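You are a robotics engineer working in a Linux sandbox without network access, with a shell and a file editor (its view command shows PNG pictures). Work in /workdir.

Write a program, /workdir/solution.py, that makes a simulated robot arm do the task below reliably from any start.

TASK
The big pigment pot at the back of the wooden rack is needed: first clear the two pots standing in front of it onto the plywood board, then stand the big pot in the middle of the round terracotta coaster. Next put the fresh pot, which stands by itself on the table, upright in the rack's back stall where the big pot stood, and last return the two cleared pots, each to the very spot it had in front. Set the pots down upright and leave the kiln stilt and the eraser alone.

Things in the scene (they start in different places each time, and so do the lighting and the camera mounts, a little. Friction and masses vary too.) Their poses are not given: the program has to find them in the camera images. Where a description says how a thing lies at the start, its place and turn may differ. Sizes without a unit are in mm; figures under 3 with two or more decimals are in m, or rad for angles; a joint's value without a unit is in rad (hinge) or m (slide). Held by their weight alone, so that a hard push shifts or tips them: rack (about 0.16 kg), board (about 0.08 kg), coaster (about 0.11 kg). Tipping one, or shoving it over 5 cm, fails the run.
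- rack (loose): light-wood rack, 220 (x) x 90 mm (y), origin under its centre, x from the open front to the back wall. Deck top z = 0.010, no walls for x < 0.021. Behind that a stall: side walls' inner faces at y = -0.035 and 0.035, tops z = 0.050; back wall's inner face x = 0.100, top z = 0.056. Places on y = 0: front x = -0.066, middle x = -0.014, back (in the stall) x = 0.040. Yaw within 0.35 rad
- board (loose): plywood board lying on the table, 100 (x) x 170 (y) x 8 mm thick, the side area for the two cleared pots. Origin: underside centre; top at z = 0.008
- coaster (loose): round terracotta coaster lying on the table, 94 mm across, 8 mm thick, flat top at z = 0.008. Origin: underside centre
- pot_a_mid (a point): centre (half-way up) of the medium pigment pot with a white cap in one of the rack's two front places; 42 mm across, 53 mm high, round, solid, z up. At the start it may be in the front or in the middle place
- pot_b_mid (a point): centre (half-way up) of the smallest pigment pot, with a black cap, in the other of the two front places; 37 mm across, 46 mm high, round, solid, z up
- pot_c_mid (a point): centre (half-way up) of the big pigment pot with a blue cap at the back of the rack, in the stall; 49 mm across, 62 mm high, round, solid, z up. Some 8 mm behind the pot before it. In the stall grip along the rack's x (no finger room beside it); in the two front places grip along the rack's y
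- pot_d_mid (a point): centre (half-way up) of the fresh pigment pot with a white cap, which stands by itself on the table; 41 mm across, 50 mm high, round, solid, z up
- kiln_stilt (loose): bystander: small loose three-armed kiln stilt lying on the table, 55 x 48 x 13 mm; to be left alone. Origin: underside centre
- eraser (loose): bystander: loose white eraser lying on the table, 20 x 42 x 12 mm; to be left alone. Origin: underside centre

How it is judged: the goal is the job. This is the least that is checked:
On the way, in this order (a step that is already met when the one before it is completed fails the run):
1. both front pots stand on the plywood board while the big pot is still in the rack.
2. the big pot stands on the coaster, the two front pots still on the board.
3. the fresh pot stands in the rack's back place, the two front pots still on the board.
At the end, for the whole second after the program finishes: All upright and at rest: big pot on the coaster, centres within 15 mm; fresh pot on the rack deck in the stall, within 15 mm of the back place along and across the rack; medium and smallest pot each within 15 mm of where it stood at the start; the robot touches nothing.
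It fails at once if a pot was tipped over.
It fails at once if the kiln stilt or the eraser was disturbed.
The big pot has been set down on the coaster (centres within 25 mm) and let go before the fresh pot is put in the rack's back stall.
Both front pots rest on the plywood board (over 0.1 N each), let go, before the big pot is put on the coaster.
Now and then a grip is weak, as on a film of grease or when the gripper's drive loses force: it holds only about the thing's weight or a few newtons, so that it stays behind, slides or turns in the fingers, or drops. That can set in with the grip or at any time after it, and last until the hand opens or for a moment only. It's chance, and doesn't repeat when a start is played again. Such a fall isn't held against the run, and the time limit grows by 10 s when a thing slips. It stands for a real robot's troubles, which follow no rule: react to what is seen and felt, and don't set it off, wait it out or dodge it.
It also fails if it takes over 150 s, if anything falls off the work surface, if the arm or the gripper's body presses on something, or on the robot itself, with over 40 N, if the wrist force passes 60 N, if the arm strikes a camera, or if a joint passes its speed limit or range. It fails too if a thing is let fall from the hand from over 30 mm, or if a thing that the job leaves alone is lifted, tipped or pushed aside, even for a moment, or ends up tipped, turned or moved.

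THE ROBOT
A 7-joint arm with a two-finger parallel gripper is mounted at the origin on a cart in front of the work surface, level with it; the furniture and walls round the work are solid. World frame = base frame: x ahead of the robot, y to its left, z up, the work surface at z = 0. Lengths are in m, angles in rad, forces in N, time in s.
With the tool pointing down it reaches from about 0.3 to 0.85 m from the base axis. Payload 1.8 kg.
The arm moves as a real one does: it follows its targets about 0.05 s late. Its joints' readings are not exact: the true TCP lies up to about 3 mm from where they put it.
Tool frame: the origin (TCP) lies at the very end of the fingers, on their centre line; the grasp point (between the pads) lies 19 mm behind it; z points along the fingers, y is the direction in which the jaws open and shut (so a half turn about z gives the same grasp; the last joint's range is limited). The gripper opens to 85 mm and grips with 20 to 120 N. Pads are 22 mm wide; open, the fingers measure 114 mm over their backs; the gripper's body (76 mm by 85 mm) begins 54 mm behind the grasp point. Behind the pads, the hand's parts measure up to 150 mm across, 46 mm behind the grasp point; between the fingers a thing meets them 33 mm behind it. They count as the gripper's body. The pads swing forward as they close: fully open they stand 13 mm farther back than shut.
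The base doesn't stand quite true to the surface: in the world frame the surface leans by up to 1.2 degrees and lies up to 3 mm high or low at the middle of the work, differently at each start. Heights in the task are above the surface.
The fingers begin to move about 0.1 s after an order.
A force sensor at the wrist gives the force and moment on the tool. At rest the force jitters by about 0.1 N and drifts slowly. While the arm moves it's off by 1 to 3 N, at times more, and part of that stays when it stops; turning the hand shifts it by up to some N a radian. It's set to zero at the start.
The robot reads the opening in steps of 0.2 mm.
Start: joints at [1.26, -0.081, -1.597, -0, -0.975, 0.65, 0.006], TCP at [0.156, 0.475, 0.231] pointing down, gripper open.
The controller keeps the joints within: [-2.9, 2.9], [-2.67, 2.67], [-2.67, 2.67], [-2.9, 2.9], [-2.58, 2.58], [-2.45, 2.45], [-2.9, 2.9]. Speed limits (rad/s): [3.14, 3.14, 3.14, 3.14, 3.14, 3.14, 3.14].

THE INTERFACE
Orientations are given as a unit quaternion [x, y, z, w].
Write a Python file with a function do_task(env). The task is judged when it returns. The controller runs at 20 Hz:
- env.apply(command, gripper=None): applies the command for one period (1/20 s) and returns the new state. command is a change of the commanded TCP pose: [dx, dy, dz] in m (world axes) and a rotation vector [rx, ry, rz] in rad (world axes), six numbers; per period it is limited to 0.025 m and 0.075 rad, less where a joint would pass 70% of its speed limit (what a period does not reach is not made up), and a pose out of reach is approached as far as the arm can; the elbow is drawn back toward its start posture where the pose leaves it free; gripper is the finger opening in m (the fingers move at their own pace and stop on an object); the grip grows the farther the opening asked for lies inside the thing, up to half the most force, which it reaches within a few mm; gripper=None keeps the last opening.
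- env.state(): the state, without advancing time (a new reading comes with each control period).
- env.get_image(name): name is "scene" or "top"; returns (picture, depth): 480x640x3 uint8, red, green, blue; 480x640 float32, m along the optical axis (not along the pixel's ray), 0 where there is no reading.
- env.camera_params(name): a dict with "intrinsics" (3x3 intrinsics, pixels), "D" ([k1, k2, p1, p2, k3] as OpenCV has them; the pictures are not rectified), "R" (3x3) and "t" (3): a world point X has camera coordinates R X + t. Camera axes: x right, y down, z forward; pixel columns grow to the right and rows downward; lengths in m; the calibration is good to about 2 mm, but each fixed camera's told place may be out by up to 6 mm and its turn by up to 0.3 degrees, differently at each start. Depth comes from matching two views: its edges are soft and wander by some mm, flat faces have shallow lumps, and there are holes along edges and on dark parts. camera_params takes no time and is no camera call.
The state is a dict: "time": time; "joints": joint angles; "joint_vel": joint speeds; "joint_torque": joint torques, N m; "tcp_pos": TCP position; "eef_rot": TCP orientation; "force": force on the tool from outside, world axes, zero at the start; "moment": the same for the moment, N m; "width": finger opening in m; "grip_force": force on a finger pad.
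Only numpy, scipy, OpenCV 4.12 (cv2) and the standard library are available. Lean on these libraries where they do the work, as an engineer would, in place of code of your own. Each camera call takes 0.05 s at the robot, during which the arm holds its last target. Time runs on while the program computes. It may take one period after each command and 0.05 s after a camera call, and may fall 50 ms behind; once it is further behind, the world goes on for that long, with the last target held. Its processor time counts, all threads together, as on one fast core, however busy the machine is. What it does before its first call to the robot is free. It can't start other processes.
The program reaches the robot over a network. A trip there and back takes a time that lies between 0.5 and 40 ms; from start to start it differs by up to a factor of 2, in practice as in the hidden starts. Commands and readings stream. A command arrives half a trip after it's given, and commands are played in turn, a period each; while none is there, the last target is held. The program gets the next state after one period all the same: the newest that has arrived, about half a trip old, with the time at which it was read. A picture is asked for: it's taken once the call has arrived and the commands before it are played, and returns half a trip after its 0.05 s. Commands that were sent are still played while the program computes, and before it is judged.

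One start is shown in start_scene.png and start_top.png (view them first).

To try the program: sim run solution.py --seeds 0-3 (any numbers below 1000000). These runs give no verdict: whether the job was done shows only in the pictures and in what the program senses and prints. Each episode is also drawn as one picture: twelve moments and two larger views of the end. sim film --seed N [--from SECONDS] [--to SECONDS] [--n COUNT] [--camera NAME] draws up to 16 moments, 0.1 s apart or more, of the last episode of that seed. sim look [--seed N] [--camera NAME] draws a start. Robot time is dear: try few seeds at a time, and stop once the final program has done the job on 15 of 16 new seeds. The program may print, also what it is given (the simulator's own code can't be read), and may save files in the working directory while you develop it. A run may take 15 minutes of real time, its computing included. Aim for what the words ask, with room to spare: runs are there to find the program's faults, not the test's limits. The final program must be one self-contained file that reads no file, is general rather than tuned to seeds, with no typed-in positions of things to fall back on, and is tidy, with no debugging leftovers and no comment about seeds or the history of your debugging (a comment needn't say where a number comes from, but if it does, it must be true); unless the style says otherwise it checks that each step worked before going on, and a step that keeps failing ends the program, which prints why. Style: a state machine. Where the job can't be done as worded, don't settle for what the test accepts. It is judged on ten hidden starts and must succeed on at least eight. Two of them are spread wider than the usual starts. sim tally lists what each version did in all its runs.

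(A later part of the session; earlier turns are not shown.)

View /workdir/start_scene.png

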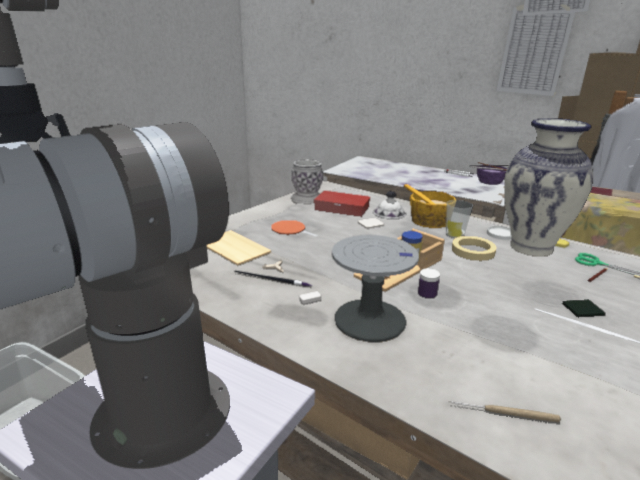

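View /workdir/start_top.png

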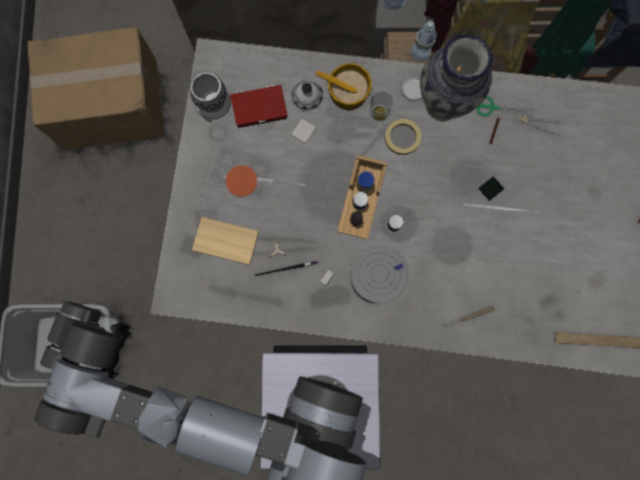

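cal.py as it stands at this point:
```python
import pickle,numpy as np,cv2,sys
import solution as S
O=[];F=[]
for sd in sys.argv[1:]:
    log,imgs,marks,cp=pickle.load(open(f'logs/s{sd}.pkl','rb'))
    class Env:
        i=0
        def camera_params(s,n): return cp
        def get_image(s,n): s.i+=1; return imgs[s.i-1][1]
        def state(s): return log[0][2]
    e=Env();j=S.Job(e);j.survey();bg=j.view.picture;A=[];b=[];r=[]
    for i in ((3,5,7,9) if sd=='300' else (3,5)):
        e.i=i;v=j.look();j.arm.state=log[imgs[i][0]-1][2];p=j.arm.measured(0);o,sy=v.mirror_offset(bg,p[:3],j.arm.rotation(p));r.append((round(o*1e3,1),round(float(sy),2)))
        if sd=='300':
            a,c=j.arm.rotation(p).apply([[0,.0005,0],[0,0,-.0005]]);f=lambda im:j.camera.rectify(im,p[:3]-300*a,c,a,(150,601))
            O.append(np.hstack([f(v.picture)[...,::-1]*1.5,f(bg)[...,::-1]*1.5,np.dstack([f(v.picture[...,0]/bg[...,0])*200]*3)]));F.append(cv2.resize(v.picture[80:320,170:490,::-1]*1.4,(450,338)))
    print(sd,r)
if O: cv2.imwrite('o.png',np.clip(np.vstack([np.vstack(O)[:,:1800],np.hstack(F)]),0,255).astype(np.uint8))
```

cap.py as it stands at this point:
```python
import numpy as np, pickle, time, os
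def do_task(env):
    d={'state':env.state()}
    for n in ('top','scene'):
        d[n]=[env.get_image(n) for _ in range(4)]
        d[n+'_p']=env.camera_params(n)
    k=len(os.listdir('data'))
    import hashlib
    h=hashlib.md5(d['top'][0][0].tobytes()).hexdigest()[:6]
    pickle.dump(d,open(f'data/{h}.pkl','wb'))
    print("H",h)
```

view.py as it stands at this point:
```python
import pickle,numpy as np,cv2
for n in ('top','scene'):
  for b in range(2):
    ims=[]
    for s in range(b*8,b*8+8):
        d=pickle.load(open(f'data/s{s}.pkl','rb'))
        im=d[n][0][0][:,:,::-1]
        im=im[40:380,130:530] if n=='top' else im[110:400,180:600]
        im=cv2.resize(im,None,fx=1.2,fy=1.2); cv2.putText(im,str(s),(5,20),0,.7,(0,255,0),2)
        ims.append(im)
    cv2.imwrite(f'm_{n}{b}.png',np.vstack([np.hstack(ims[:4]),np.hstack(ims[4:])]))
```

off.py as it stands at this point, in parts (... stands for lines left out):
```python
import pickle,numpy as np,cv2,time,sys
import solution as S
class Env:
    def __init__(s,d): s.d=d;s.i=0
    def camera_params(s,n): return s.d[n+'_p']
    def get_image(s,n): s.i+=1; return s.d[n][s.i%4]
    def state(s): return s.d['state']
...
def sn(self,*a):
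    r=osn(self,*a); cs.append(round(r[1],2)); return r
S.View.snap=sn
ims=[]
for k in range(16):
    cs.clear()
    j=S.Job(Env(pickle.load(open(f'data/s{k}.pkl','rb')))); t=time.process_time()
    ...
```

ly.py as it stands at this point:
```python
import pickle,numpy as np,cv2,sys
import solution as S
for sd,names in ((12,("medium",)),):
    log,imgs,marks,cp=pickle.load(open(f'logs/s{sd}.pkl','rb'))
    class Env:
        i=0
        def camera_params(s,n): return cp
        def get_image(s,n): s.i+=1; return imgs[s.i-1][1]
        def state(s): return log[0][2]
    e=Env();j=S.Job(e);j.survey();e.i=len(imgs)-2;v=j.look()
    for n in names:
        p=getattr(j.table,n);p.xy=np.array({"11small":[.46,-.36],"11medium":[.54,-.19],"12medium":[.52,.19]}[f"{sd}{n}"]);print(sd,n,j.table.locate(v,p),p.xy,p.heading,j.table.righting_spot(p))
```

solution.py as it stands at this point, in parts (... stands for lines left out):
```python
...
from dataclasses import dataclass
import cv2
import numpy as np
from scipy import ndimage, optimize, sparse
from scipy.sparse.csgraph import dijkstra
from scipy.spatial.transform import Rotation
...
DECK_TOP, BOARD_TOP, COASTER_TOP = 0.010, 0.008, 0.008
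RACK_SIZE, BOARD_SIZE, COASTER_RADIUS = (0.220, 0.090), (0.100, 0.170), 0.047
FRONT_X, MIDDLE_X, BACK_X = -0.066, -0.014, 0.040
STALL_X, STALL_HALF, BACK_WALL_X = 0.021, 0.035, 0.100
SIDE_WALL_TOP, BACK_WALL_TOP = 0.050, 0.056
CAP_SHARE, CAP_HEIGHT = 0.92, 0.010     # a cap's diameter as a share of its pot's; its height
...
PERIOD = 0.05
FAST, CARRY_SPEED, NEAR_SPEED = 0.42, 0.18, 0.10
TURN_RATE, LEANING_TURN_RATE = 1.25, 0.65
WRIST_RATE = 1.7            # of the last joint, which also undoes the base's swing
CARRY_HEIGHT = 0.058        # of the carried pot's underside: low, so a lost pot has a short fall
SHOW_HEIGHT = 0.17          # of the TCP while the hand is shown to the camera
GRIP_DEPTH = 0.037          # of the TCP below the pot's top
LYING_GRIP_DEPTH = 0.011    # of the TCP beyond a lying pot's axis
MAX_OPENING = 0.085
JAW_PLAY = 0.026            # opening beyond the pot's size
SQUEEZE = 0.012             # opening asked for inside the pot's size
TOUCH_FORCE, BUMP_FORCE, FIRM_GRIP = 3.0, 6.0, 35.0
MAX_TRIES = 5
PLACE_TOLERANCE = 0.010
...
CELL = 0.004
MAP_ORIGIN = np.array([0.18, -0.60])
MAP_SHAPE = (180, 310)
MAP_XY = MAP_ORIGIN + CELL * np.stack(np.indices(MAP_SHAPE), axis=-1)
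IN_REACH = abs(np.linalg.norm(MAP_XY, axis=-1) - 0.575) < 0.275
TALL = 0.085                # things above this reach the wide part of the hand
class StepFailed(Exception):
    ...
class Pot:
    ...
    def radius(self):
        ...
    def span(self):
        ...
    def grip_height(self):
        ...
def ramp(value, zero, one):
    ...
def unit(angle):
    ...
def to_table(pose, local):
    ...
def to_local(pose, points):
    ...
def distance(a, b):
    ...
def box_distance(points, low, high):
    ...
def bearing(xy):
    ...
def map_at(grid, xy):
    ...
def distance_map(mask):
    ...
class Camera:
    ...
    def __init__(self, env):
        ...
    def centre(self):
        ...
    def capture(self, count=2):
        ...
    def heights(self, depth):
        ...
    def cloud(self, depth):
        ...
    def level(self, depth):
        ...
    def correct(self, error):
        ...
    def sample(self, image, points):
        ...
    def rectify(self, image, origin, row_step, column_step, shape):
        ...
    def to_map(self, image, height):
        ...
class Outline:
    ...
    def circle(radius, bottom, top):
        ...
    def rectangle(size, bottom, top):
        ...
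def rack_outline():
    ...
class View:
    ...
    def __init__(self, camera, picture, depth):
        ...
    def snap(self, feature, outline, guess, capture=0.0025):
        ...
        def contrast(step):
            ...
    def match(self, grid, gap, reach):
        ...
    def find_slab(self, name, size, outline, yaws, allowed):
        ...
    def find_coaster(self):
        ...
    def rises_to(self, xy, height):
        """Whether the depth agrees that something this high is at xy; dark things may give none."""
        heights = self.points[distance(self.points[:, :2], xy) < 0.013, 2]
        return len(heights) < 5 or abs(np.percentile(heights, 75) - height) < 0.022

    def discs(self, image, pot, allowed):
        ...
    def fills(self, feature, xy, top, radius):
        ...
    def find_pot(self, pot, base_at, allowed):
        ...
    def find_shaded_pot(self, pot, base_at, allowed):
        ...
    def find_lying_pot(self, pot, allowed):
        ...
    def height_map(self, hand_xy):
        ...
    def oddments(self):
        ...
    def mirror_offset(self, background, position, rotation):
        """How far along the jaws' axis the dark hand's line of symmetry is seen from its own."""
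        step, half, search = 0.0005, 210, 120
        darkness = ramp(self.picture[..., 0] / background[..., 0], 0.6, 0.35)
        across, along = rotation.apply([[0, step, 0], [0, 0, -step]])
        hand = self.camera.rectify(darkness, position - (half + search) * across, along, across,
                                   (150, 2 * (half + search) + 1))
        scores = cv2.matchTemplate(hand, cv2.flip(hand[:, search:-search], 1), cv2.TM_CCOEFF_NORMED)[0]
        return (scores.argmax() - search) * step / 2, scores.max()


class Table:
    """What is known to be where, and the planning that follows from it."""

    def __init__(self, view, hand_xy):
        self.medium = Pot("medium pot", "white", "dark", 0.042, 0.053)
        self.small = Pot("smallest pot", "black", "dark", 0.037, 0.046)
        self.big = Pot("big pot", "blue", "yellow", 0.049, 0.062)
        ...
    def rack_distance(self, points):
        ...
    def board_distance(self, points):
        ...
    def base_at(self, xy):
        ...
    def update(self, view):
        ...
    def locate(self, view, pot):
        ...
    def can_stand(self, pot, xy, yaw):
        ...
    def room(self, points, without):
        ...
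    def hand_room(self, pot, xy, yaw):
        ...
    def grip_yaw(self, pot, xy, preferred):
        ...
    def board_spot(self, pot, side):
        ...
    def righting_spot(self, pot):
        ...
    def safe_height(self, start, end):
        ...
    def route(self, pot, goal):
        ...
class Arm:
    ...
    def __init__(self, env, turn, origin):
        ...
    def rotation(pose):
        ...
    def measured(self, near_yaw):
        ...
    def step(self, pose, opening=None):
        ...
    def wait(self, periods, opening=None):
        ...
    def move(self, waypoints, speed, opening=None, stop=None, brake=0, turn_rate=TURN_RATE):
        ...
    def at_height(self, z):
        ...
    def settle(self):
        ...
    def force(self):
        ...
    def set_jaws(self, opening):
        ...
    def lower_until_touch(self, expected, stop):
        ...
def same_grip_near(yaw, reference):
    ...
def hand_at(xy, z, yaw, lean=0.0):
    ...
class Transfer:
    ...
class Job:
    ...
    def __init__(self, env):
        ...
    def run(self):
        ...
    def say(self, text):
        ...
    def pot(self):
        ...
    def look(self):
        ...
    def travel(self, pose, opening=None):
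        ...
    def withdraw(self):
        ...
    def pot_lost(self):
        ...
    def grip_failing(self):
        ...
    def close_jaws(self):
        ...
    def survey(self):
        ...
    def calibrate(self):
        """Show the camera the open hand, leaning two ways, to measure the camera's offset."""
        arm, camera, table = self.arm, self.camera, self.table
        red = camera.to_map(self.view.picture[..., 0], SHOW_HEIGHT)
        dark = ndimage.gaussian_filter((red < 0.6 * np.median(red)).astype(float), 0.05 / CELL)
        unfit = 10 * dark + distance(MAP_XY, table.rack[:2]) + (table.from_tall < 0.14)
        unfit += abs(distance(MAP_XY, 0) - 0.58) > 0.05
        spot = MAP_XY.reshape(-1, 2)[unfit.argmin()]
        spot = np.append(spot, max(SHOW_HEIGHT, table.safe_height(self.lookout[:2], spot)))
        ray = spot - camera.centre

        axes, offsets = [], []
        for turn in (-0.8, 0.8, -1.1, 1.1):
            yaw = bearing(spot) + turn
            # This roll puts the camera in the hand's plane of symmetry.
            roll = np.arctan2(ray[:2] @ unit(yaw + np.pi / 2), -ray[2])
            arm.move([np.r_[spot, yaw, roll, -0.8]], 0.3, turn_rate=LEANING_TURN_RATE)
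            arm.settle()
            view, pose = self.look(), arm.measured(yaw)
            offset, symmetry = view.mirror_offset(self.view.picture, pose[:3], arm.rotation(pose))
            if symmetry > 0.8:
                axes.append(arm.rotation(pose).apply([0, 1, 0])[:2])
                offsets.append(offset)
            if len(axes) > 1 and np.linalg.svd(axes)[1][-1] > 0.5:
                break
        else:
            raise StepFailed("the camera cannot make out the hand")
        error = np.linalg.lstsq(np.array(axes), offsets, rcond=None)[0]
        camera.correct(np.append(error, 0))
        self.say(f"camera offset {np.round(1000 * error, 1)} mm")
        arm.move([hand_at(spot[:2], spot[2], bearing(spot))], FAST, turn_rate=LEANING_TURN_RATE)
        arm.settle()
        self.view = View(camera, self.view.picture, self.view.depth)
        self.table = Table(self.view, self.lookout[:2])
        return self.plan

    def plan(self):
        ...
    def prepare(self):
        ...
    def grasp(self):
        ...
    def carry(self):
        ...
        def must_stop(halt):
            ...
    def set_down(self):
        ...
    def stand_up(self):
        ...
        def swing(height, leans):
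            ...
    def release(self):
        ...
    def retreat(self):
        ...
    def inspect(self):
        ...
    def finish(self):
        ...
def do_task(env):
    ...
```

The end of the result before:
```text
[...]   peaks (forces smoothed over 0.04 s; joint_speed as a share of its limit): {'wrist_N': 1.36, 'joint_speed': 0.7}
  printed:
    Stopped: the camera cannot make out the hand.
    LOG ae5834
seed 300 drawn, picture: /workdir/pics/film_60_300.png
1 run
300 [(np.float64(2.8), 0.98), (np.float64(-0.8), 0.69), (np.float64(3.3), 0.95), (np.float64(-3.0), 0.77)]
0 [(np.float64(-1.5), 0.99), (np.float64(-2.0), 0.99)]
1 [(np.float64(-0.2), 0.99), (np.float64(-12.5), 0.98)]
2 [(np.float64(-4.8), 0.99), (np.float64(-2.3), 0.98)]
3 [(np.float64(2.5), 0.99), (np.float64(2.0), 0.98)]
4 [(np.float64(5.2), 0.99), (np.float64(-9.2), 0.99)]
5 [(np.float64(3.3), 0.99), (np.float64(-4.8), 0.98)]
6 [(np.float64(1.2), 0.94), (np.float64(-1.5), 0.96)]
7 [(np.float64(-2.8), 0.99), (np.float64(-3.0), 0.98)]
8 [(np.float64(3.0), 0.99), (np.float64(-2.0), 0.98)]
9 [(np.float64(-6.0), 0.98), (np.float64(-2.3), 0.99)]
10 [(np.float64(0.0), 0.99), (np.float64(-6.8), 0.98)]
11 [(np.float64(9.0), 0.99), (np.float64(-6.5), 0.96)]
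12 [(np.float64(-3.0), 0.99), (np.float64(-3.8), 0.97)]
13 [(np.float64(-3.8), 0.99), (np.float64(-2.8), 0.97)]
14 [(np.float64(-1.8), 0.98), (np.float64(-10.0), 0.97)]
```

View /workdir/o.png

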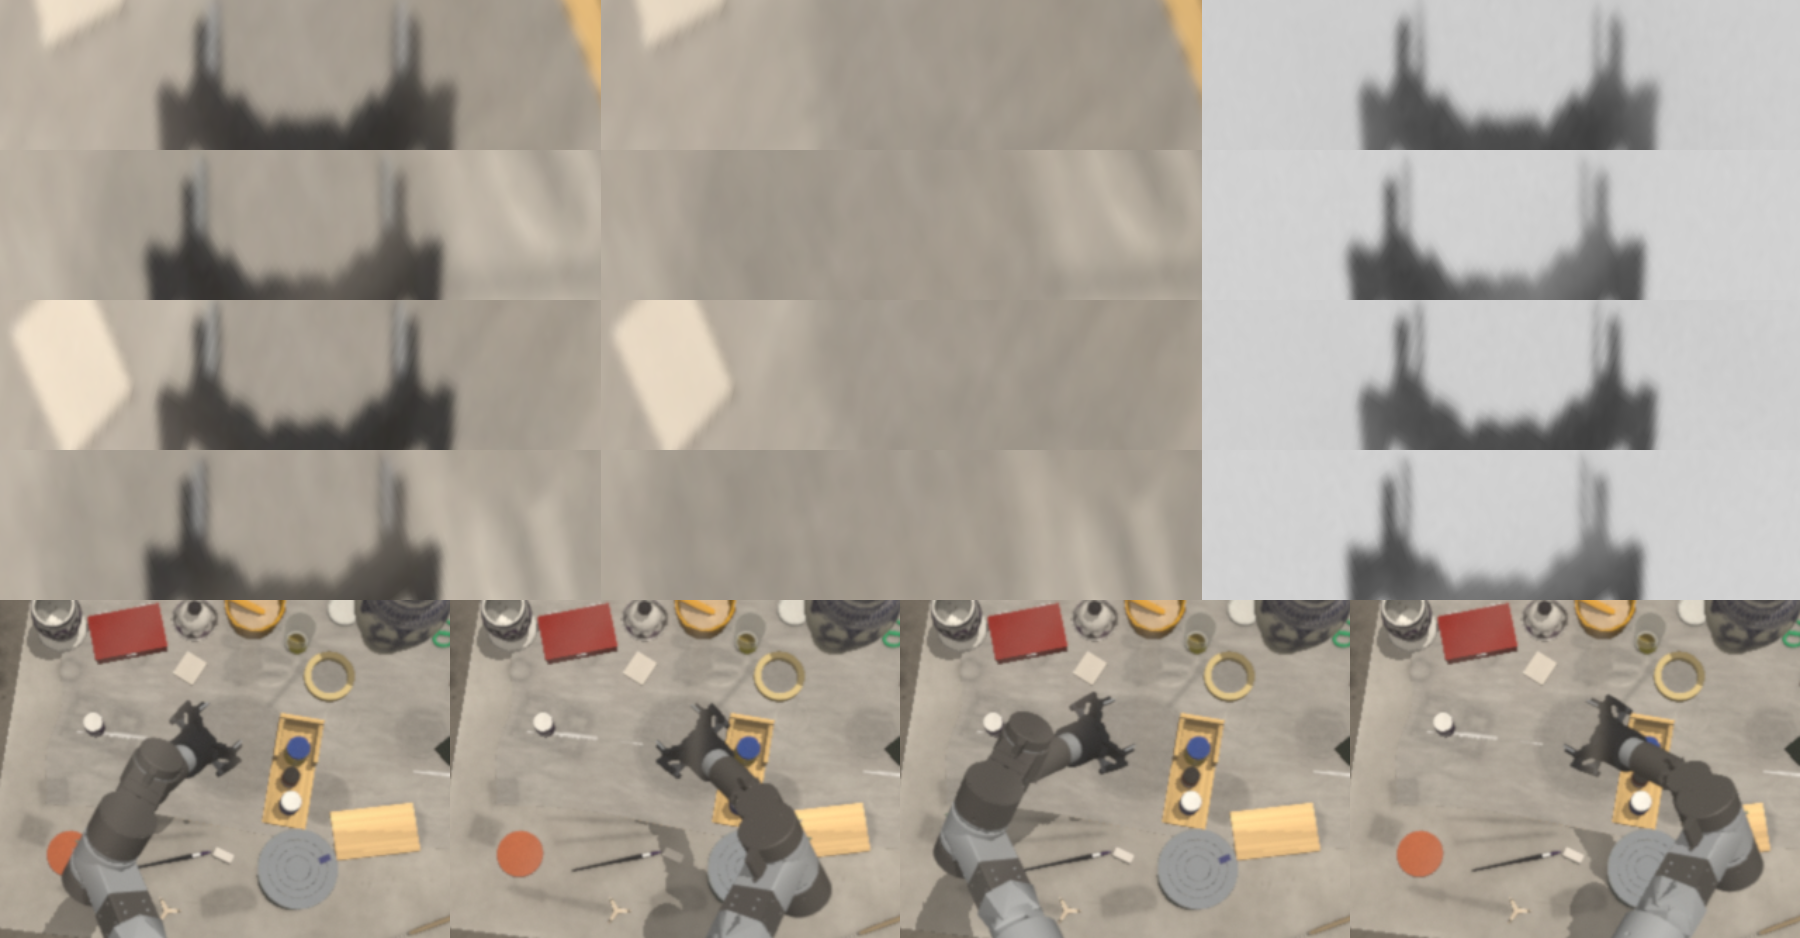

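```bash
cd /workdir; python3 - <<'E'
s=open('solution.py').read()
def rep(a,b):
    global s
    assert s.count(a)==1,(a,s.count(a)); s=s.replace(a,b)
def between(a,b,new):
    global s
    i=s.index(a); j=s.index(b,i); s=s[:i]+new+s[j:]
between("        darkness = ramp(self.picture","class Table",'''        ratio = self.picture[..., 0] / background[..., 0]
        across, along = rotation.apply([[0, step, 0], [0, 0, -step]])
        patch = self.camera.rectify(ratio / np.median(ratio), position - (half + search) * across,
                                    along, across, (150, 2 * (half + search) + 1))
        # A low threshold leaves out shadows on the table; a high one takes in gloss on the hand.
        hands = [ramp(patch, level, level - 0.2) for level in (0.58, 0.75, 0.9)]
        scores = np.max([cv2.matchTemplate(hand, cv2.flip(hand[:, search:-search], 1), cv2.TM_CCOEFF_NORMED)[0]
                         for hand in hands if hand.mean() > 0.03] or [np.zeros(1)], axis=0)
        return (scores.argmax() - search) * step / 2, scores.max()


''')
rep("for turn in (-0.8, 0.8, -1.1, 1.1):","for turn, lean in ((-0.8, -0.8), (0.8, -0.8), (1.2, -0.95), (-1.2, -0.95), (0.0, -0.75)):")
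rep("np.r_[spot, yaw, roll, -0.8]","np.r_[spot, yaw, roll, lean]")
open('solution.py','w').write(s)
E
python3 cal.py 300 0 1 2 3 4 5 6 7 8 9 10 11 12 13 14 | sed 's/np.float64//g'
```

```text
300 [((3.3), 0.99), ((-3.0), 0.99), ((2.8), 0.99), ((-3.8), 0.99)]
0 [((-1.5), 0.99), ((-2.0), 0.99)]
1 [((-0.2), 0.99), ((-12.5), 0.97)]
2 [((-4.5), 0.99), ((-2.3), 0.98)]
3 [((2.8), 0.99), ((1.8), 0.98)]
4 [((5.0), 0.99), ((-9.2), 0.98)]
5 [((3.3), 0.99), ((-4.8), 0.98)]
6 [((1.5), 0.94), ((-1.5), 0.97)]
7 [((-2.8), 0.99), ((-3.0), 0.98)]
8 [((3.0), 0.99), ((-2.0), 0.97)]
9 [((-5.8), 0.98), ((-2.5), 0.98)]
10 [((0.2), 0.99), ((-6.8), 0.98)]
11 [((9.0), 0.98), ((-6.5), 0.96)]
12 [((-3.3), 0.99), ((-3.8), 0.95)]
13 [((-3.8), 0.99), ((-2.8), 0.97)]
14 [((-1.5), 0.98), ((-10.0), 0.95)]
```

```bash
cd /workdir; sim run cap.py --seeds 400-439 > cap.log; python3 - <<'E'
import re,os,pickle,numpy as np,cv2
for s,h in re.findall(r'seed (\d+):.*?H (\w+)',open('cap.log').read(),re.S): os.rename(f'data/{h}.pkl',f'data/s{s}.pkl')
import solution as S
exec(open('off.py').read().split('osn=')[0])
osn=S.View.snap;cs=[]
def sn(self,*a): r=osn(self,*a); cs.append(round(float(r[1]),2)); return r
S.View.snap=sn;ims=[]
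for k in range(400,440):
    cs.clear();j=S.Job(Env(pickle.load(open(f'data/s{k}.pkl','rb'))))
    try: j.survey()
    except S.StepFailed as e: print(k,e,cs); continue
    T=j.table;im=np.clip(j.camera.to_map(j.view.picture,.03)*1.3,0,255).astype(np.uint8)[...,::-1].copy()
    px=lambda p:np.rint((np.asarray(p)-S.MAP_ORIGIN)/S.CELL)[...,::-1].astype(np.int32)
    for p in T.pots: cv2.circle(im,px(p.xy),8,(0,255,0))
    cv2.circle(im,px(T.coaster),14,(255,0,0))
    for pose,sz in ((T.rack,S.RACK_SIZE),(T.board,S.BOARD_SIZE)): cv2.polylines(im,[px(S.to_table(pose,np.array([[1,1],[1,-1],[-1,-1],[-1,1]])*(np.array(sz)/2+.008)))],True,(255,0,255))
    ims.append(im[::-1,::-1][10:165,20:290]);loc=[np.round(S.to_local(T.rack,p.xy)*1e3).astype(int).tolist() for p in T.pots[:3]]
    j.plan();rooms=[]
    for tr in j.transfers:
        p=tr.pot;g=tr.goal().copy();y=T.grip_yaw(p,p.xy,T.grip_yaw(p,g,S.bearing(p.xy)));gy=T.grip_yaw(p,g,y);r=T.route(p,g)
        rooms.append((T.hand_room(p,p.xy,y),T.hand_room(p,g,gy),S.map_at(T.from_tall,r).min(),(T.room(r,p)-p.radius).min()));p.xy=g
    print(k,loc,'rack/board/coaster/pots',cs[3],cs[6],cs[7:],'min room',np.round(np.min(rooms,0)*1e3).astype(int))
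ims+=[ims[0]*0]*(42-len(ims));cv2.imwrite('o.png',np.vstack([np.hstack(ims[i:i+7]) for i in range(0,42,7)]))
E
```

View /workdir/o.png

```text
400 [[-13, -2], [-67, -3], [41, 1]] rack/board/coaster/pots 0.92 0.93 [0.88, 0.83, 0.83, 0.95, 0.67] min room [  5  10 132   7]
401 [[-13, -2], [-67, 2], [38, 3]] rack/board/coaster/pots 0.91 0.87 [0.84, 0.8, 0.73, 0.88, 0.51, 0.63] min room [  8  10 156   6]
402 [[-66, 2], [-15, -5], [39, -1]] rack/board/coaster/pots 0.92 0.93 [0.82, 0.8, 0.76, 0.92, 0.67] min room [  8  10 116   9]
403 [[-13, -1], [-67, -2], [40, 3]] rack/board/coaster/pots 0.94 0.9 [0.88, 0.78, 0.74, 0.93, 0.77, 0.76] min room [  6  10 140   7]
404 [[-65, -1], [-15, 0], [41, 2]] rack/board/coaster/pots 0.89 0.88 [0.81, 0.85, 0.83, 0.94, 0.46, 0.72] min room [  6  10 120   8]
405 [[-66, 0], [-15, 4], [41, 4]] rack/board/coaster/pots 0.94 0.94 [0.88, 0.82, 0.86, 0.94, 0.76] min room [  6  10 108   7]
406 [[-66, -3], [-16, -1], [40, 3]] rack/board/coaster/pots 0.94 0.93 [0.92, 0.85, 0.83, 0.94, 0.36, 0.66] min room [  6  10 140   5]
407 [[-66, 3], [-15, 0], [40, 2]] rack/board/coaster/pots 0.94 0.91 [0.88, 0.86, 0.75, 0.94, 0.77] min room [  6  10 117   8]
408 [[-65, 2], [-15, -2], [40, -2]] rack/board/coaster/pots 0.93 0.93 [0.85, 0.8, 0.7, 0.9, 0.48, 0.69] min room [  7  10 105   7]
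409 [[-67, 2], [-15, -2], [38, 0]] rack/board/coaster/pots 0.91 0.92 [0.85, 0.84, 0.8, 0.95, 0.64] min room [ 8 10 77  9]
410 [[-12, -2], [-67, 4], [41, 2]] rack/board/coaster/pots 0.93 0.94 [0.88, 0.79, 0.82, 0.94, 0.72] min room [  6  10 150   7]
411 [[-65, -3], [-13, -1], [40, 0]] rack/board/coaster/pots 0.94 0.93 [0.87, 0.83, 0.78, 0.94, 0.75] min room [ 6 11 99  9]
412 [[-65, -2], [-15, -2], [41, -2]] rack/board/coaster/pots 0.92 0.93 [0.87, 0.84, 0.87, 0.94, 0.57, 0.73] min room [  5  11 100   9]
413 [[-14, 1], [-67, -4], [39, 2]] rack/board/coaster/pots 0.94 0.89 [0.88, 0.83, 0.84, 0.94, 0.5, 0.75] min room [ 7 10 80  8]
414 [[-14, 2], [-66, -2], [38, -1]] rack/board/coaster/pots 0.94 0.91 [0.87, 0.82, 0.65, 0.9, 0.73] min room [  8  10 140   7]
415 [[-64, -2], [-15, 2], [41, 2]] rack/board/coaster/pots 0.94 0.93 [0.87, 0.86, 0.79, 0.89, 0.6] min room [  5  10 132   8]
416 [[-65, 0], [-15, -1], [40, 0]] rack/board/coaster/pots 0.93 0.92 [0.88, 0.88, 0.84, 0.95, 0.57, 0.75] min room [  6  10 110   9]
417 [[-14, -3], [-65, -3], [40, -3]] rack/board/coaster/pots 0.93 0.88 [0.85, 0.85, 0.67, 0.94, 0.51, 0.41, 0.59] min room [  7  10 148   7]
418 [[-14, -1], [-67, 4], [39, 2]] rack/board/coaster/pots 0.93 0.91 [0.91, 0.85, 0.81, 0.94, 0.71] min room [  8  10 125   7]
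419 [[-65, 1], [-14, 3], [40, 0]] rack/board/coaster/pots 0.94 0.9 [0.85, 0.85, 0.7, 0.93, 0.7] min room [  7  11 138   8]
420 [[-13, -3], [-67, 3], [38, -2]] rack/board/coaster/pots 0.94 0.93 [0.9, 0.84, 0.87, 0.93, 0.73, 0.74] min room [ 8 11 94  6]
421 [[-14, -4], [-68, -1], [39, 2]] rack/board/coaster/pots 0.94 0.9 [0.89, 0.81, 0.79, 0.94, 0.59, 0.78] min room [  7  10 152   8]
422 [[-13, -2], [-67, 2], [40, -2]] rack/board/coaster/pots 0.94 0.91 [0.92, 0.85, 0.84, 0.93, 0.74] min room [  7  10 164   7]
423 [[-13, 4], [-67, -3], [37, 1]] rack/board/coaster/pots 0.93 0.91 [0.88, 0.81, 0.75, 0.93, 0.64, 0.66] min room [ 9 10 82  5]
424 [[-65, 3], [-14, 0], [41, -2]] rack/board/coaster/pots 0.93 0.88 [0.88, 0.85, 0.82, 0.94, 0.62, 0.72] min room [  6  10 143   8]
425 [[-66, 2], [-15, 2], [38, -2]] rack/board/coaster/pots 0.84 0.81 [0.81, 0.84, 0.62, 0.9, 0.56, 0.7] min room [  9  11 104   8]
426 [[-65, -1], [-14, -2], [39, 1]] rack/board/coaster/pots 0.93 0.91 [0.76, 0.81, 0.69, 0.91, 0.47, 0.68] min room [  7  11 156   7]
427 [[-65, 2], [-14, -3], [41, -1]] rack/board/coaster/pots 0.93 0.88 [0.91, 0.84, 0.84, 0.95, 0.68, 0.68] min room [ 5 10 76  8]
428 [[-14, 3], [-68, 0], [39, -2]] rack/board/coaster/pots 0.93 0.92 [0.86, 0.85, 0.83, 0.94, 0.7] min room [  8  10 105   7]
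429 [[-14, 2], [-67, 2], [40, -2]] rack/board/coaster/pots 0.89 0.94 [0.83, 0.78, 0.76, 0.92, 0.74] min room [  6  10 131   8]
430 [[-65, 2], [-14, 1], [41, 3]] rack/board/coaster/pots 0.88 0.9 [0.9, 0.83, 0.69, 0.93, 0.5, 0.64] min room [ 6 10 75  7]
431 [[-65, 1], [-15, 0], [38, 1]] rack/board/coaster/pots 0.93 0.91 [0.82, 0.85, 0.76, 0.94, 0.64, 0.71] min room [  9  10 102  10]
432 [[-66, -4], [-14, -2], [40, -1]] rack/board/coaster/pots 0.9 0.89 [0.85, 0.79, 0.72, 0.88, 0.57, 0.72] min room [  6  10 126   8]
433 [[-65, 3], [-15, 0], [38, 0]] rack/board/coaster/pots 0.94 0.94 [0.86, 0.85, 0.75, 0.95, 0.83, 0.69] min room [ 8 10 88  9]
434 [[-65, -4], [-15, -2], [40, 1]] rack/board/coaster/pots 0.89 0.87 [0.89, 0.79, 0.72, 0.93, 0.55, 0.77] min room [ 6 11 91  9]
435 [[-66, -1], [-17, -3], [38, 0]] rack/board/coaster/pots 0.94 0.93 [0.91, 0.85, 0.8, 0.94, 0.73] min room [ 9 11 88 10]
436 [[-65, 4], [-16, 0], [40, 1]] rack/board/coaster/pots 0.94 0.93 [0.9, 0.81, 0.66, 0.92, 0.73] min room [  7  10 104   8]
437 [[-65, 0], [-15, 2], [39, 3]] rack/board/coaster/pots 0.86 0.9 [0.8, 0.88, 0.77, 0.9, 0.81] min room [ 7 10 96  7]
438 [[-13, 2], [-67, -3], [38, -2]] rack/board/coaster/pots 0.91 0.94 [0.92, 0.84, 0.8, 0.94, 0.74] min room [  9  10 105   6]
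439 [[-14, -1], [-66, 4], [39, 2]] rack/board/coaster/pots 0.93 0.91 [0.84, 0.82, 0.82, 0.95, 0.68, 0.71] min room [  7  11 120   8]
```

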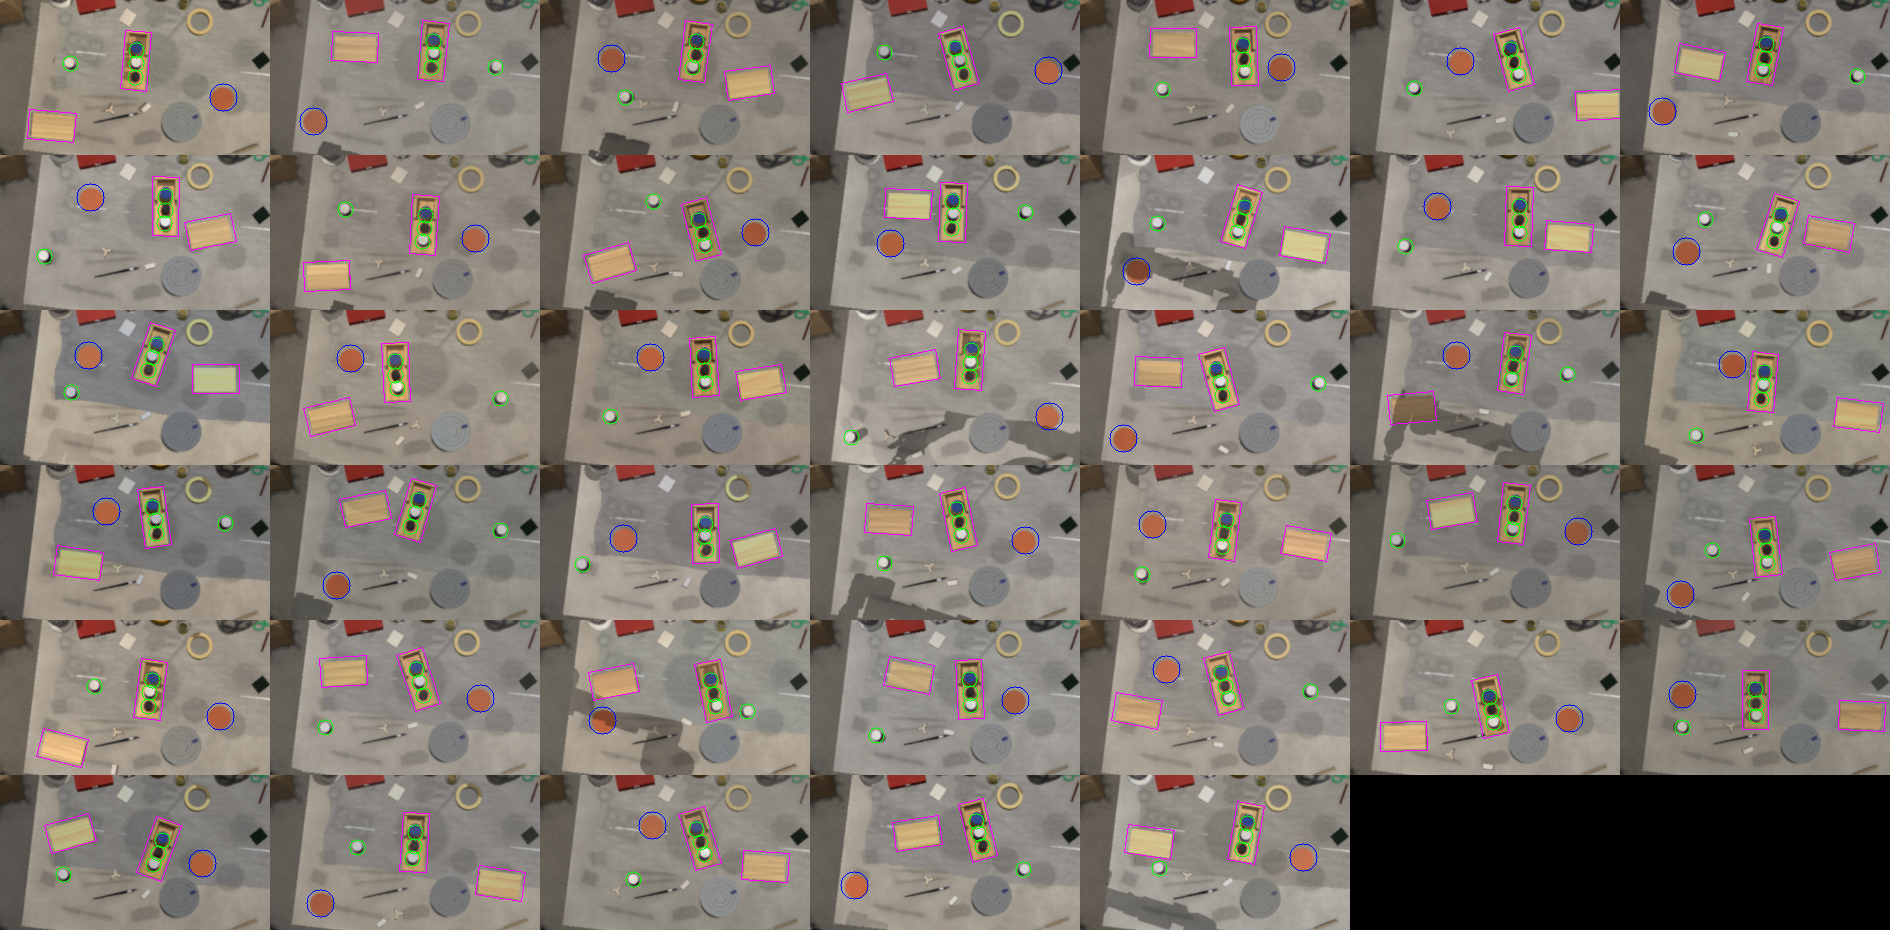

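```bash
cd /workdir; python3 - <<'E'
s=open('solution.py').read()
def rep(a,b):
    global s
    assert s.count(a)==1,(a,s.count(a)); s=s.replace(a,b)
rep("is at xy; dark things may give none.","is at xy.")
rep("return len(heights) < 5 or abs(","return len(heights) >= 5 and abs(")
open('solution.py','w').write(s)
import pickle,numpy as np,solution as S
exec(open('off.py').read().split('osn=')[0])
n=[]
for k in [*range(16),205,*range(400,440)]:
    j=S.Job(Env(pickle.load(open(f'data/s{k}.pkl','rb'))));j.survey();n+=[(S.distance(j.view.points[:,:2],p.xy)<.013).sum() for p in j.table.pots]
print('min depth points',min(n),len(n))
E
md5sum solution.py; sim run solution.py --seeds 500-507 > v3.log; cat > sm.py <<'E'
import re,sys
for b in re.split(r'(?=seed \d+: )',open(sys.argv[1]).read())[1:]:
    L=b.splitlines();print(L[0][:32],re.search(r"\{.*\}",b).group(),re.findall(r'([\d.]+) mm off',b),[l.strip() for l in L[3:] if not re.search('mm off|offset|all four|drawn|run$',l)])
E
python3 sm.py v3.log
```

```text
min depth points 53 228
23f220be803aa852d7898b3117c02a59  solution.py
seed 500: ran (98.69 s, 1.38 s o {'wrist_N': 8.98, 'joint_speed': 0.7} ['2.5', '0.2', '3.1', '3.1', '1.9', '1.8'] ['Done.']
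seed 501: ran (97.52 s, 1.12 s o {'wrist_N': 9.91, 'joint_speed': 0.7} ['2.4', '1.0', '1.4', '2.2', '0.2', '2.7'] ['Done.']
seed 502: ran (103.87 s, 1.16 s  {'wrist_N': 10.8, 'joint_speed': 0.69} ['5.4', '7.8', '2.1', '0.9', '5.3', '3.0'] ['Done.']
seed 503: ran (101.27 s, 1.26 s  {'wrist_N': 9.42, 'joint_speed': 0.7} ['3.7', '3.0', '2.5', '1.3', '3.0', '0.3'] ['Done.']
seed 504: ran (100.74 s, 1.26 s  {'wrist_N': 10.38, 'joint_speed': 0.7} ['1.6', '1.8', '0.9', '1.8', '2.7', '1.8'] ['Done.']
seed 505: ran (102.6 s, 1.33 s o {'wrist_N': 9.45, 'joint_speed': 0.7} ['1.8', '1.6', '3.9', '2.4', '3.7', '2.2'] ['Done.']
seed 506: ran (101.02 s, 1.23 s  {'wrist_N': 9.7, 'joint_speed': 0.7} ['3.5', '2.6', '3.5', '3.5', '1.8', '2.6'] ['Done.']
seed 507: ran (114.04 s, 1.38 s  {'wrist_N': 8.24, 'joint_speed': 0.7} ['4.7', '3.4', '1.7', '0.5', '2.5', '2.9'] ['46.0 s  the grip on the big pot is failing', '47.0 s  the big pot was not felt to touch down', '50.7 s  the big pot stands 245 mm from its goal', 'Done.']
```

```bash
cd /workdir; sim run solution.py --seeds 508-515 > v4.log; python3 sm.py v4.log; python3 - <<'E'
import re,cv2,numpy as np
f=re.findall(r'picture: (\S+)',open('v3.log').read()+open('v4.log').read())
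ims=[cv2.resize(cv2.imread(p)[675+70:675+320,140:500],None,fx=1.35,fy=1.35) for p in f]
cv2.imwrite('o.png',np.vstack([np.hstack(ims[i:i+4]) for i in range(0,16,4)]))
E
sim tally | tail -25; md5sum solution.py; grep -n -i 'seed\|debug\|open(' solution.py
```

View /workdir/o.png

```text
seed 508: ran (101.3 s, 1.23 s o {'wrist_N': 9.14, 'joint_speed': 0.7} ['5.0', '5.6', '2.4', '4.8', '4.9', '2.8'] ['Done.']
seed 509: ran (103.28 s, 1.4 s o {'wrist_N': 9.93, 'joint_speed': 0.7} ['5.5', '1.8', '2.7', '1.0', '3.6', '2.4'] ['Done.']
seed 510: ran (106.03 s, 1.34 s  {'wrist_N': 8.96, 'joint_speed': 0.7} ['2.1', '1.1', '2.2', '2.5', '3.0', '2.5'] ['Done.']
seed 511: ran (107.06 s, 1.31 s  {'wrist_N': 8.75, 'joint_speed': 0.7} ['2.7', '1.7', '4.7', '2.0', '2.4', '4.0'] ['Done.']
seed 512: ran (108.52 s, 1.32 s  {'wrist_N': 10.37, 'joint_speed': 0.7} ['1.1', '2.5', '3.7', '3.8', '4.7', '3.0'] ['Done.']
seed 513: ran (96.81 s, 1.3 s of {'wrist_N': 9.77, 'joint_speed': 0.7} ['2.7', '2.3', '4.9', '0.9', '2.7', '2.4'] ['Done.']
seed 514: ran (105.4 s, 1.41 s o {'wrist_N': 10.85, 'joint_speed': 0.7} ['6.2', '4.3', '2.0', '2.0', '3.6', '3.5'] ['Done.']
seed 515: ran (100.68 s, 1.27 s  {'wrist_N': 9.25, 'joint_speed': 0.7} ['5.9', '5.6', '3.9', '1.0', '2.6', '2.4'] ['Done.']
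versions 1-4: 60 runs
version 5, dev.py: 4 runs, on seeds 1-4; peak wrist force 10 N, highest fall 0 mm, largest shift of a thing to be left alone 5 mm
version 6, dev.py: 6 runs, on seeds 5-10; peak wrist force 11 N, highest fall 0 mm, largest shift of a thing to be left alone 5 mm
version 7, dev.py: 2 runs, on seeds 11-12; peak wrist force 8 N, highest fall 41 mm, largest shift of a thing to be left alone 326 mm
version 8, dev.py: 2 runs, on seeds 11-12; peak wrist force 12 N, highest fall 43 mm, largest shift of a thing to be left alone 313 mm
version 9, solution.py: 4 runs, on seeds 100-103; peak wrist force 11 N, highest fall 0 mm, largest shift of a thing to be left alone 4 mm
version 10, dev.py: 2 runs, on seeds 13-14; peak wrist force 10 N, highest fall 33 mm, largest shift of a thing to be left alone 426 mm
version 11, dev.py: 1 runs, on seeds 13; peak wrist force 8 N, highest fall 31 mm, largest shift of a thing to be left alone 2 mm
version 12, dev.py: 1 runs, on seeds 12; peak wrist force 10 N, highest fall 34 mm, largest shift of a thing to be left alone 2 mm
version 13, solution.py: 8 runs, on seeds 200-207; peak wrist force 11 N, highest fall 0 mm, largest shift of a thing to be left alone 4 mm
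version 14, solution.py: 9 runs, on seeds 205,300-307; peak wrist force 11 N, highest fall 0 mm, largest shift of a thing to be left alone 5 mm
version 15, dev.py: 1 runs, on seeds 300; peak wrist force 1 N, highest fall 0 mm, largest shift of a thing to be left alone 0 mm
version 16, solution.py as it stands: 16 runs, on seeds 500-515; peak wrist force 11 N, highest fall 0 mm, largest shift of a thing to be left alone 6 mm
23f220be803aa852d7898b3117c02a59  solution.py
```

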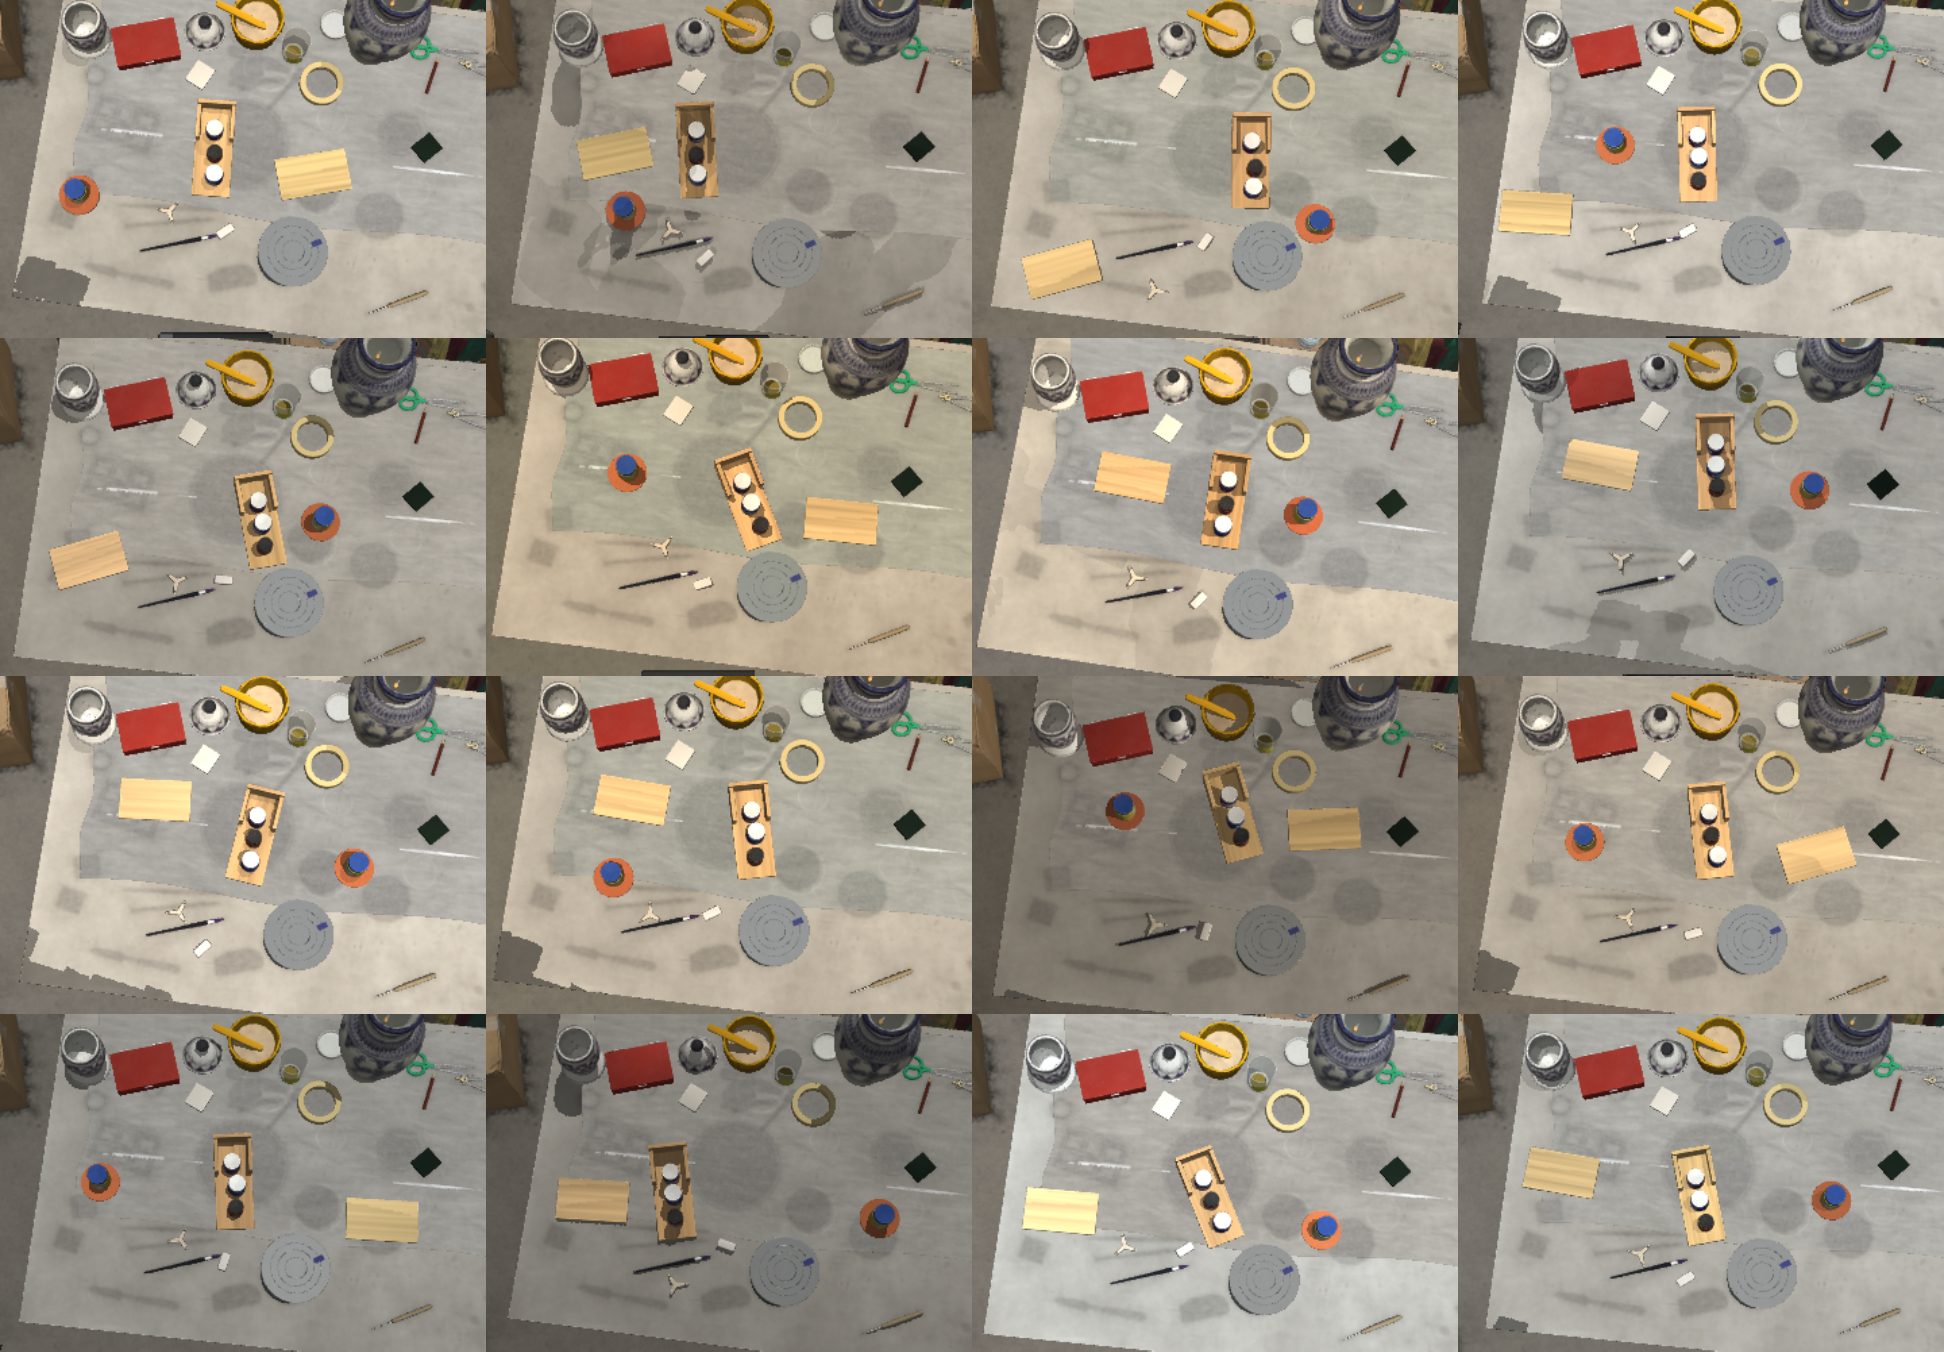

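```bash
cd /workdir; python3 - <<'E'
import pickle,numpy as np,cv2,solution as S
from scipy import ndimage
out=[]
for sd in range(1,11):
    log,imgs,marks,cp=pickle.load(open(f'logs/s{sd}.pkl','rb'))
    class Env:
        i=0
        def camera_params(s,n): return cp
        def get_image(s,n): s.i+=1; return imgs[s.i-1][1]
        def state(s): return log[0][2]
    e=Env();j=S.Job(e);j.survey();T=j.table;e.i=len(imgs)-2;v=j.look()
    old=[T.rack[:2].copy(),T.board[:2].copy(),T.coaster.copy()];T.update(v)
    pots=[S.distance(v.find_pot(p,T.base_at,S.distance(S.MAP_XY,p.xy)<.02),p.xy)*1e3 for p in (T.medium,T.small)]
    print(sd,'front pots',np.round(pots,1),'rack/board/coaster',np.round([S.distance(a,b)*1e3 for a,b in zip(old,(T.rack[:2],T.board[:2],T.coaster))],1))
    a,b=j.view.picture[205:325,200:400],v.picture[205:325,200:400]
    out.append(np.vstack([a[...,::-1]*1.4,np.abs(a-b*np.median(a/b))*8]))
cv2.imwrite('o.png',cv2.resize(np.clip(np.vstack([np.hstack(out[:5]),np.hstack(out[5:])]),0,255).astype(np.uint8),None,fx=1.9,fy=1.9))
E
cp /dev/null /dev/null; rm -f dev.py; python3 -c "import ast;ast.parse(open('/workdir/solution.py').read())"; md5sum solution.py
```

View /workdir/o.png

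```text
1 front pots [3.1 3.8] rack/board/coaster [0.  0.1 0.2]
2 front pots [2.1 3.3] rack/board/coaster [0.2 0.1 0.4]
3 front pots [5.2 5.2] rack/board/coaster [0.2 0.  0. ]
4 front pots [3.5 3.9] rack/board/coaster [0.  0.  0.2]
5 front pots [4.8 3.4] rack/board/coaster [0.  0.  0.2]
6 front pots [2.7 1.3] rack/board/coaster [0.  0.1 0.2]
7 front pots [3.2 3.4] rack/board/coaster [0.  0.  0.2]
8 front pots [2.8 2.2] rack/board/coaster [0. 0. 0.]
9 front pots [3.7 2.9] rack/board/coaster [0.1 0.  0.2]
10 front pots [1.1 3.5] rack/board/coaster [0. 0. 0.]
23f220be803aa852d7898b3117c02a59  solution.py
cp: '/dev/null' and '/dev/null' are the same file
```

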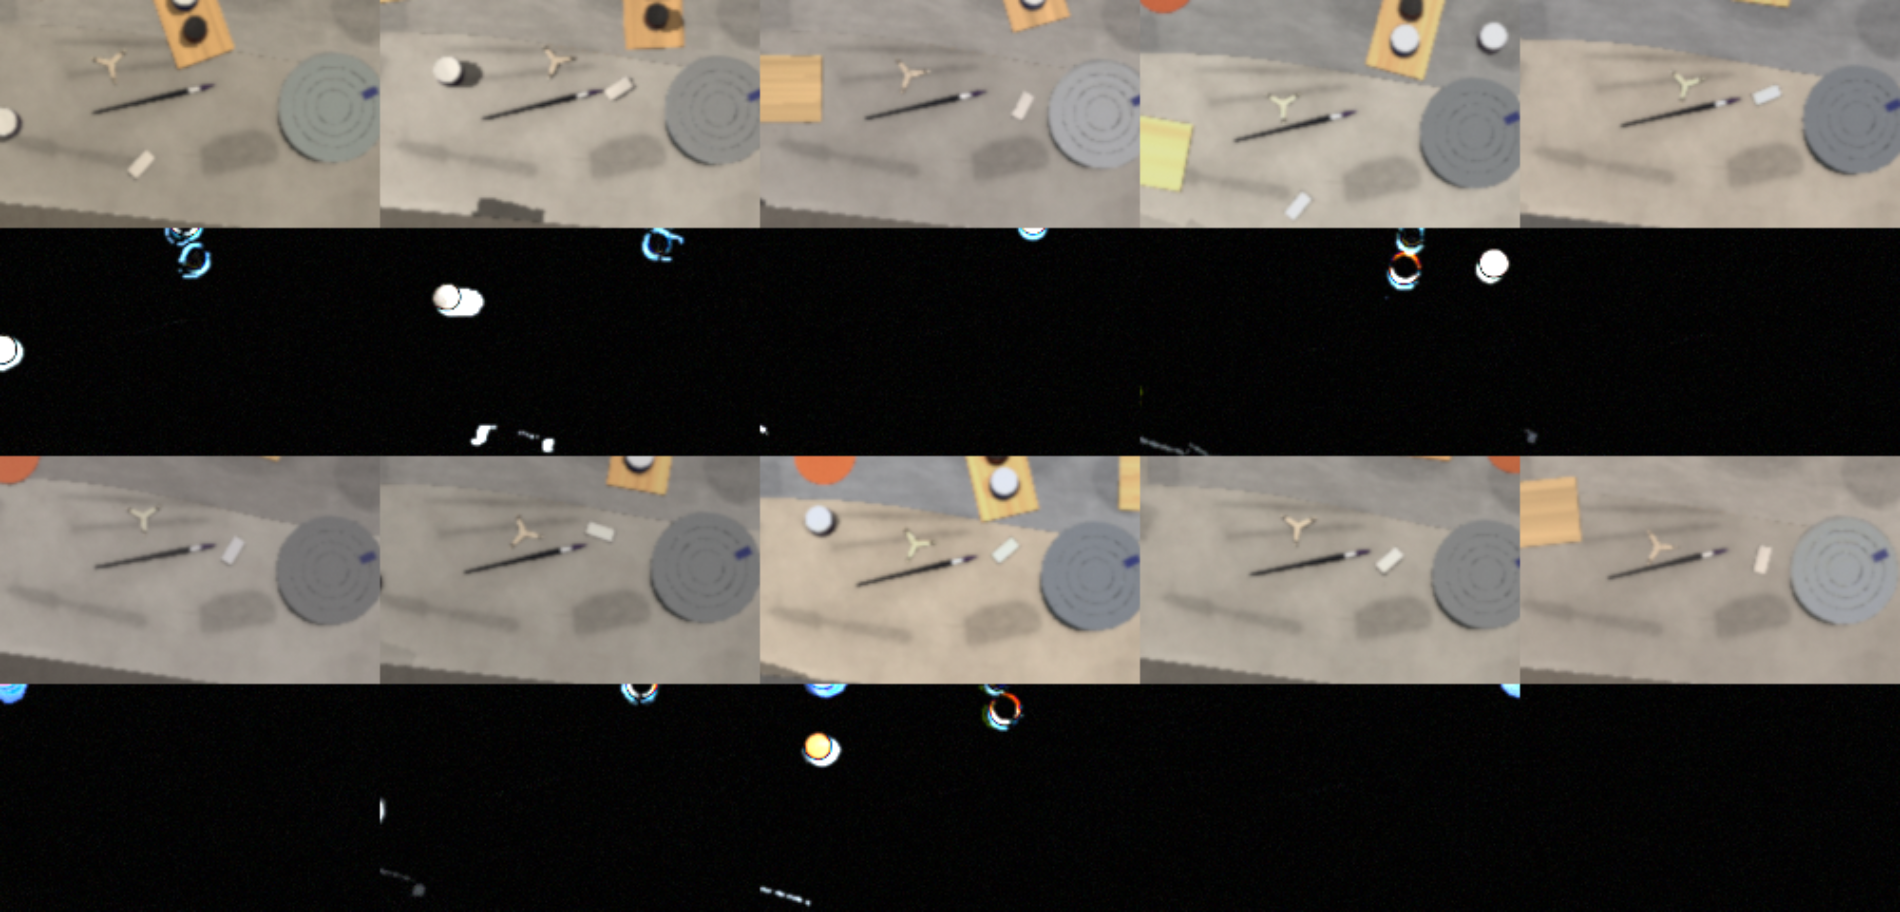

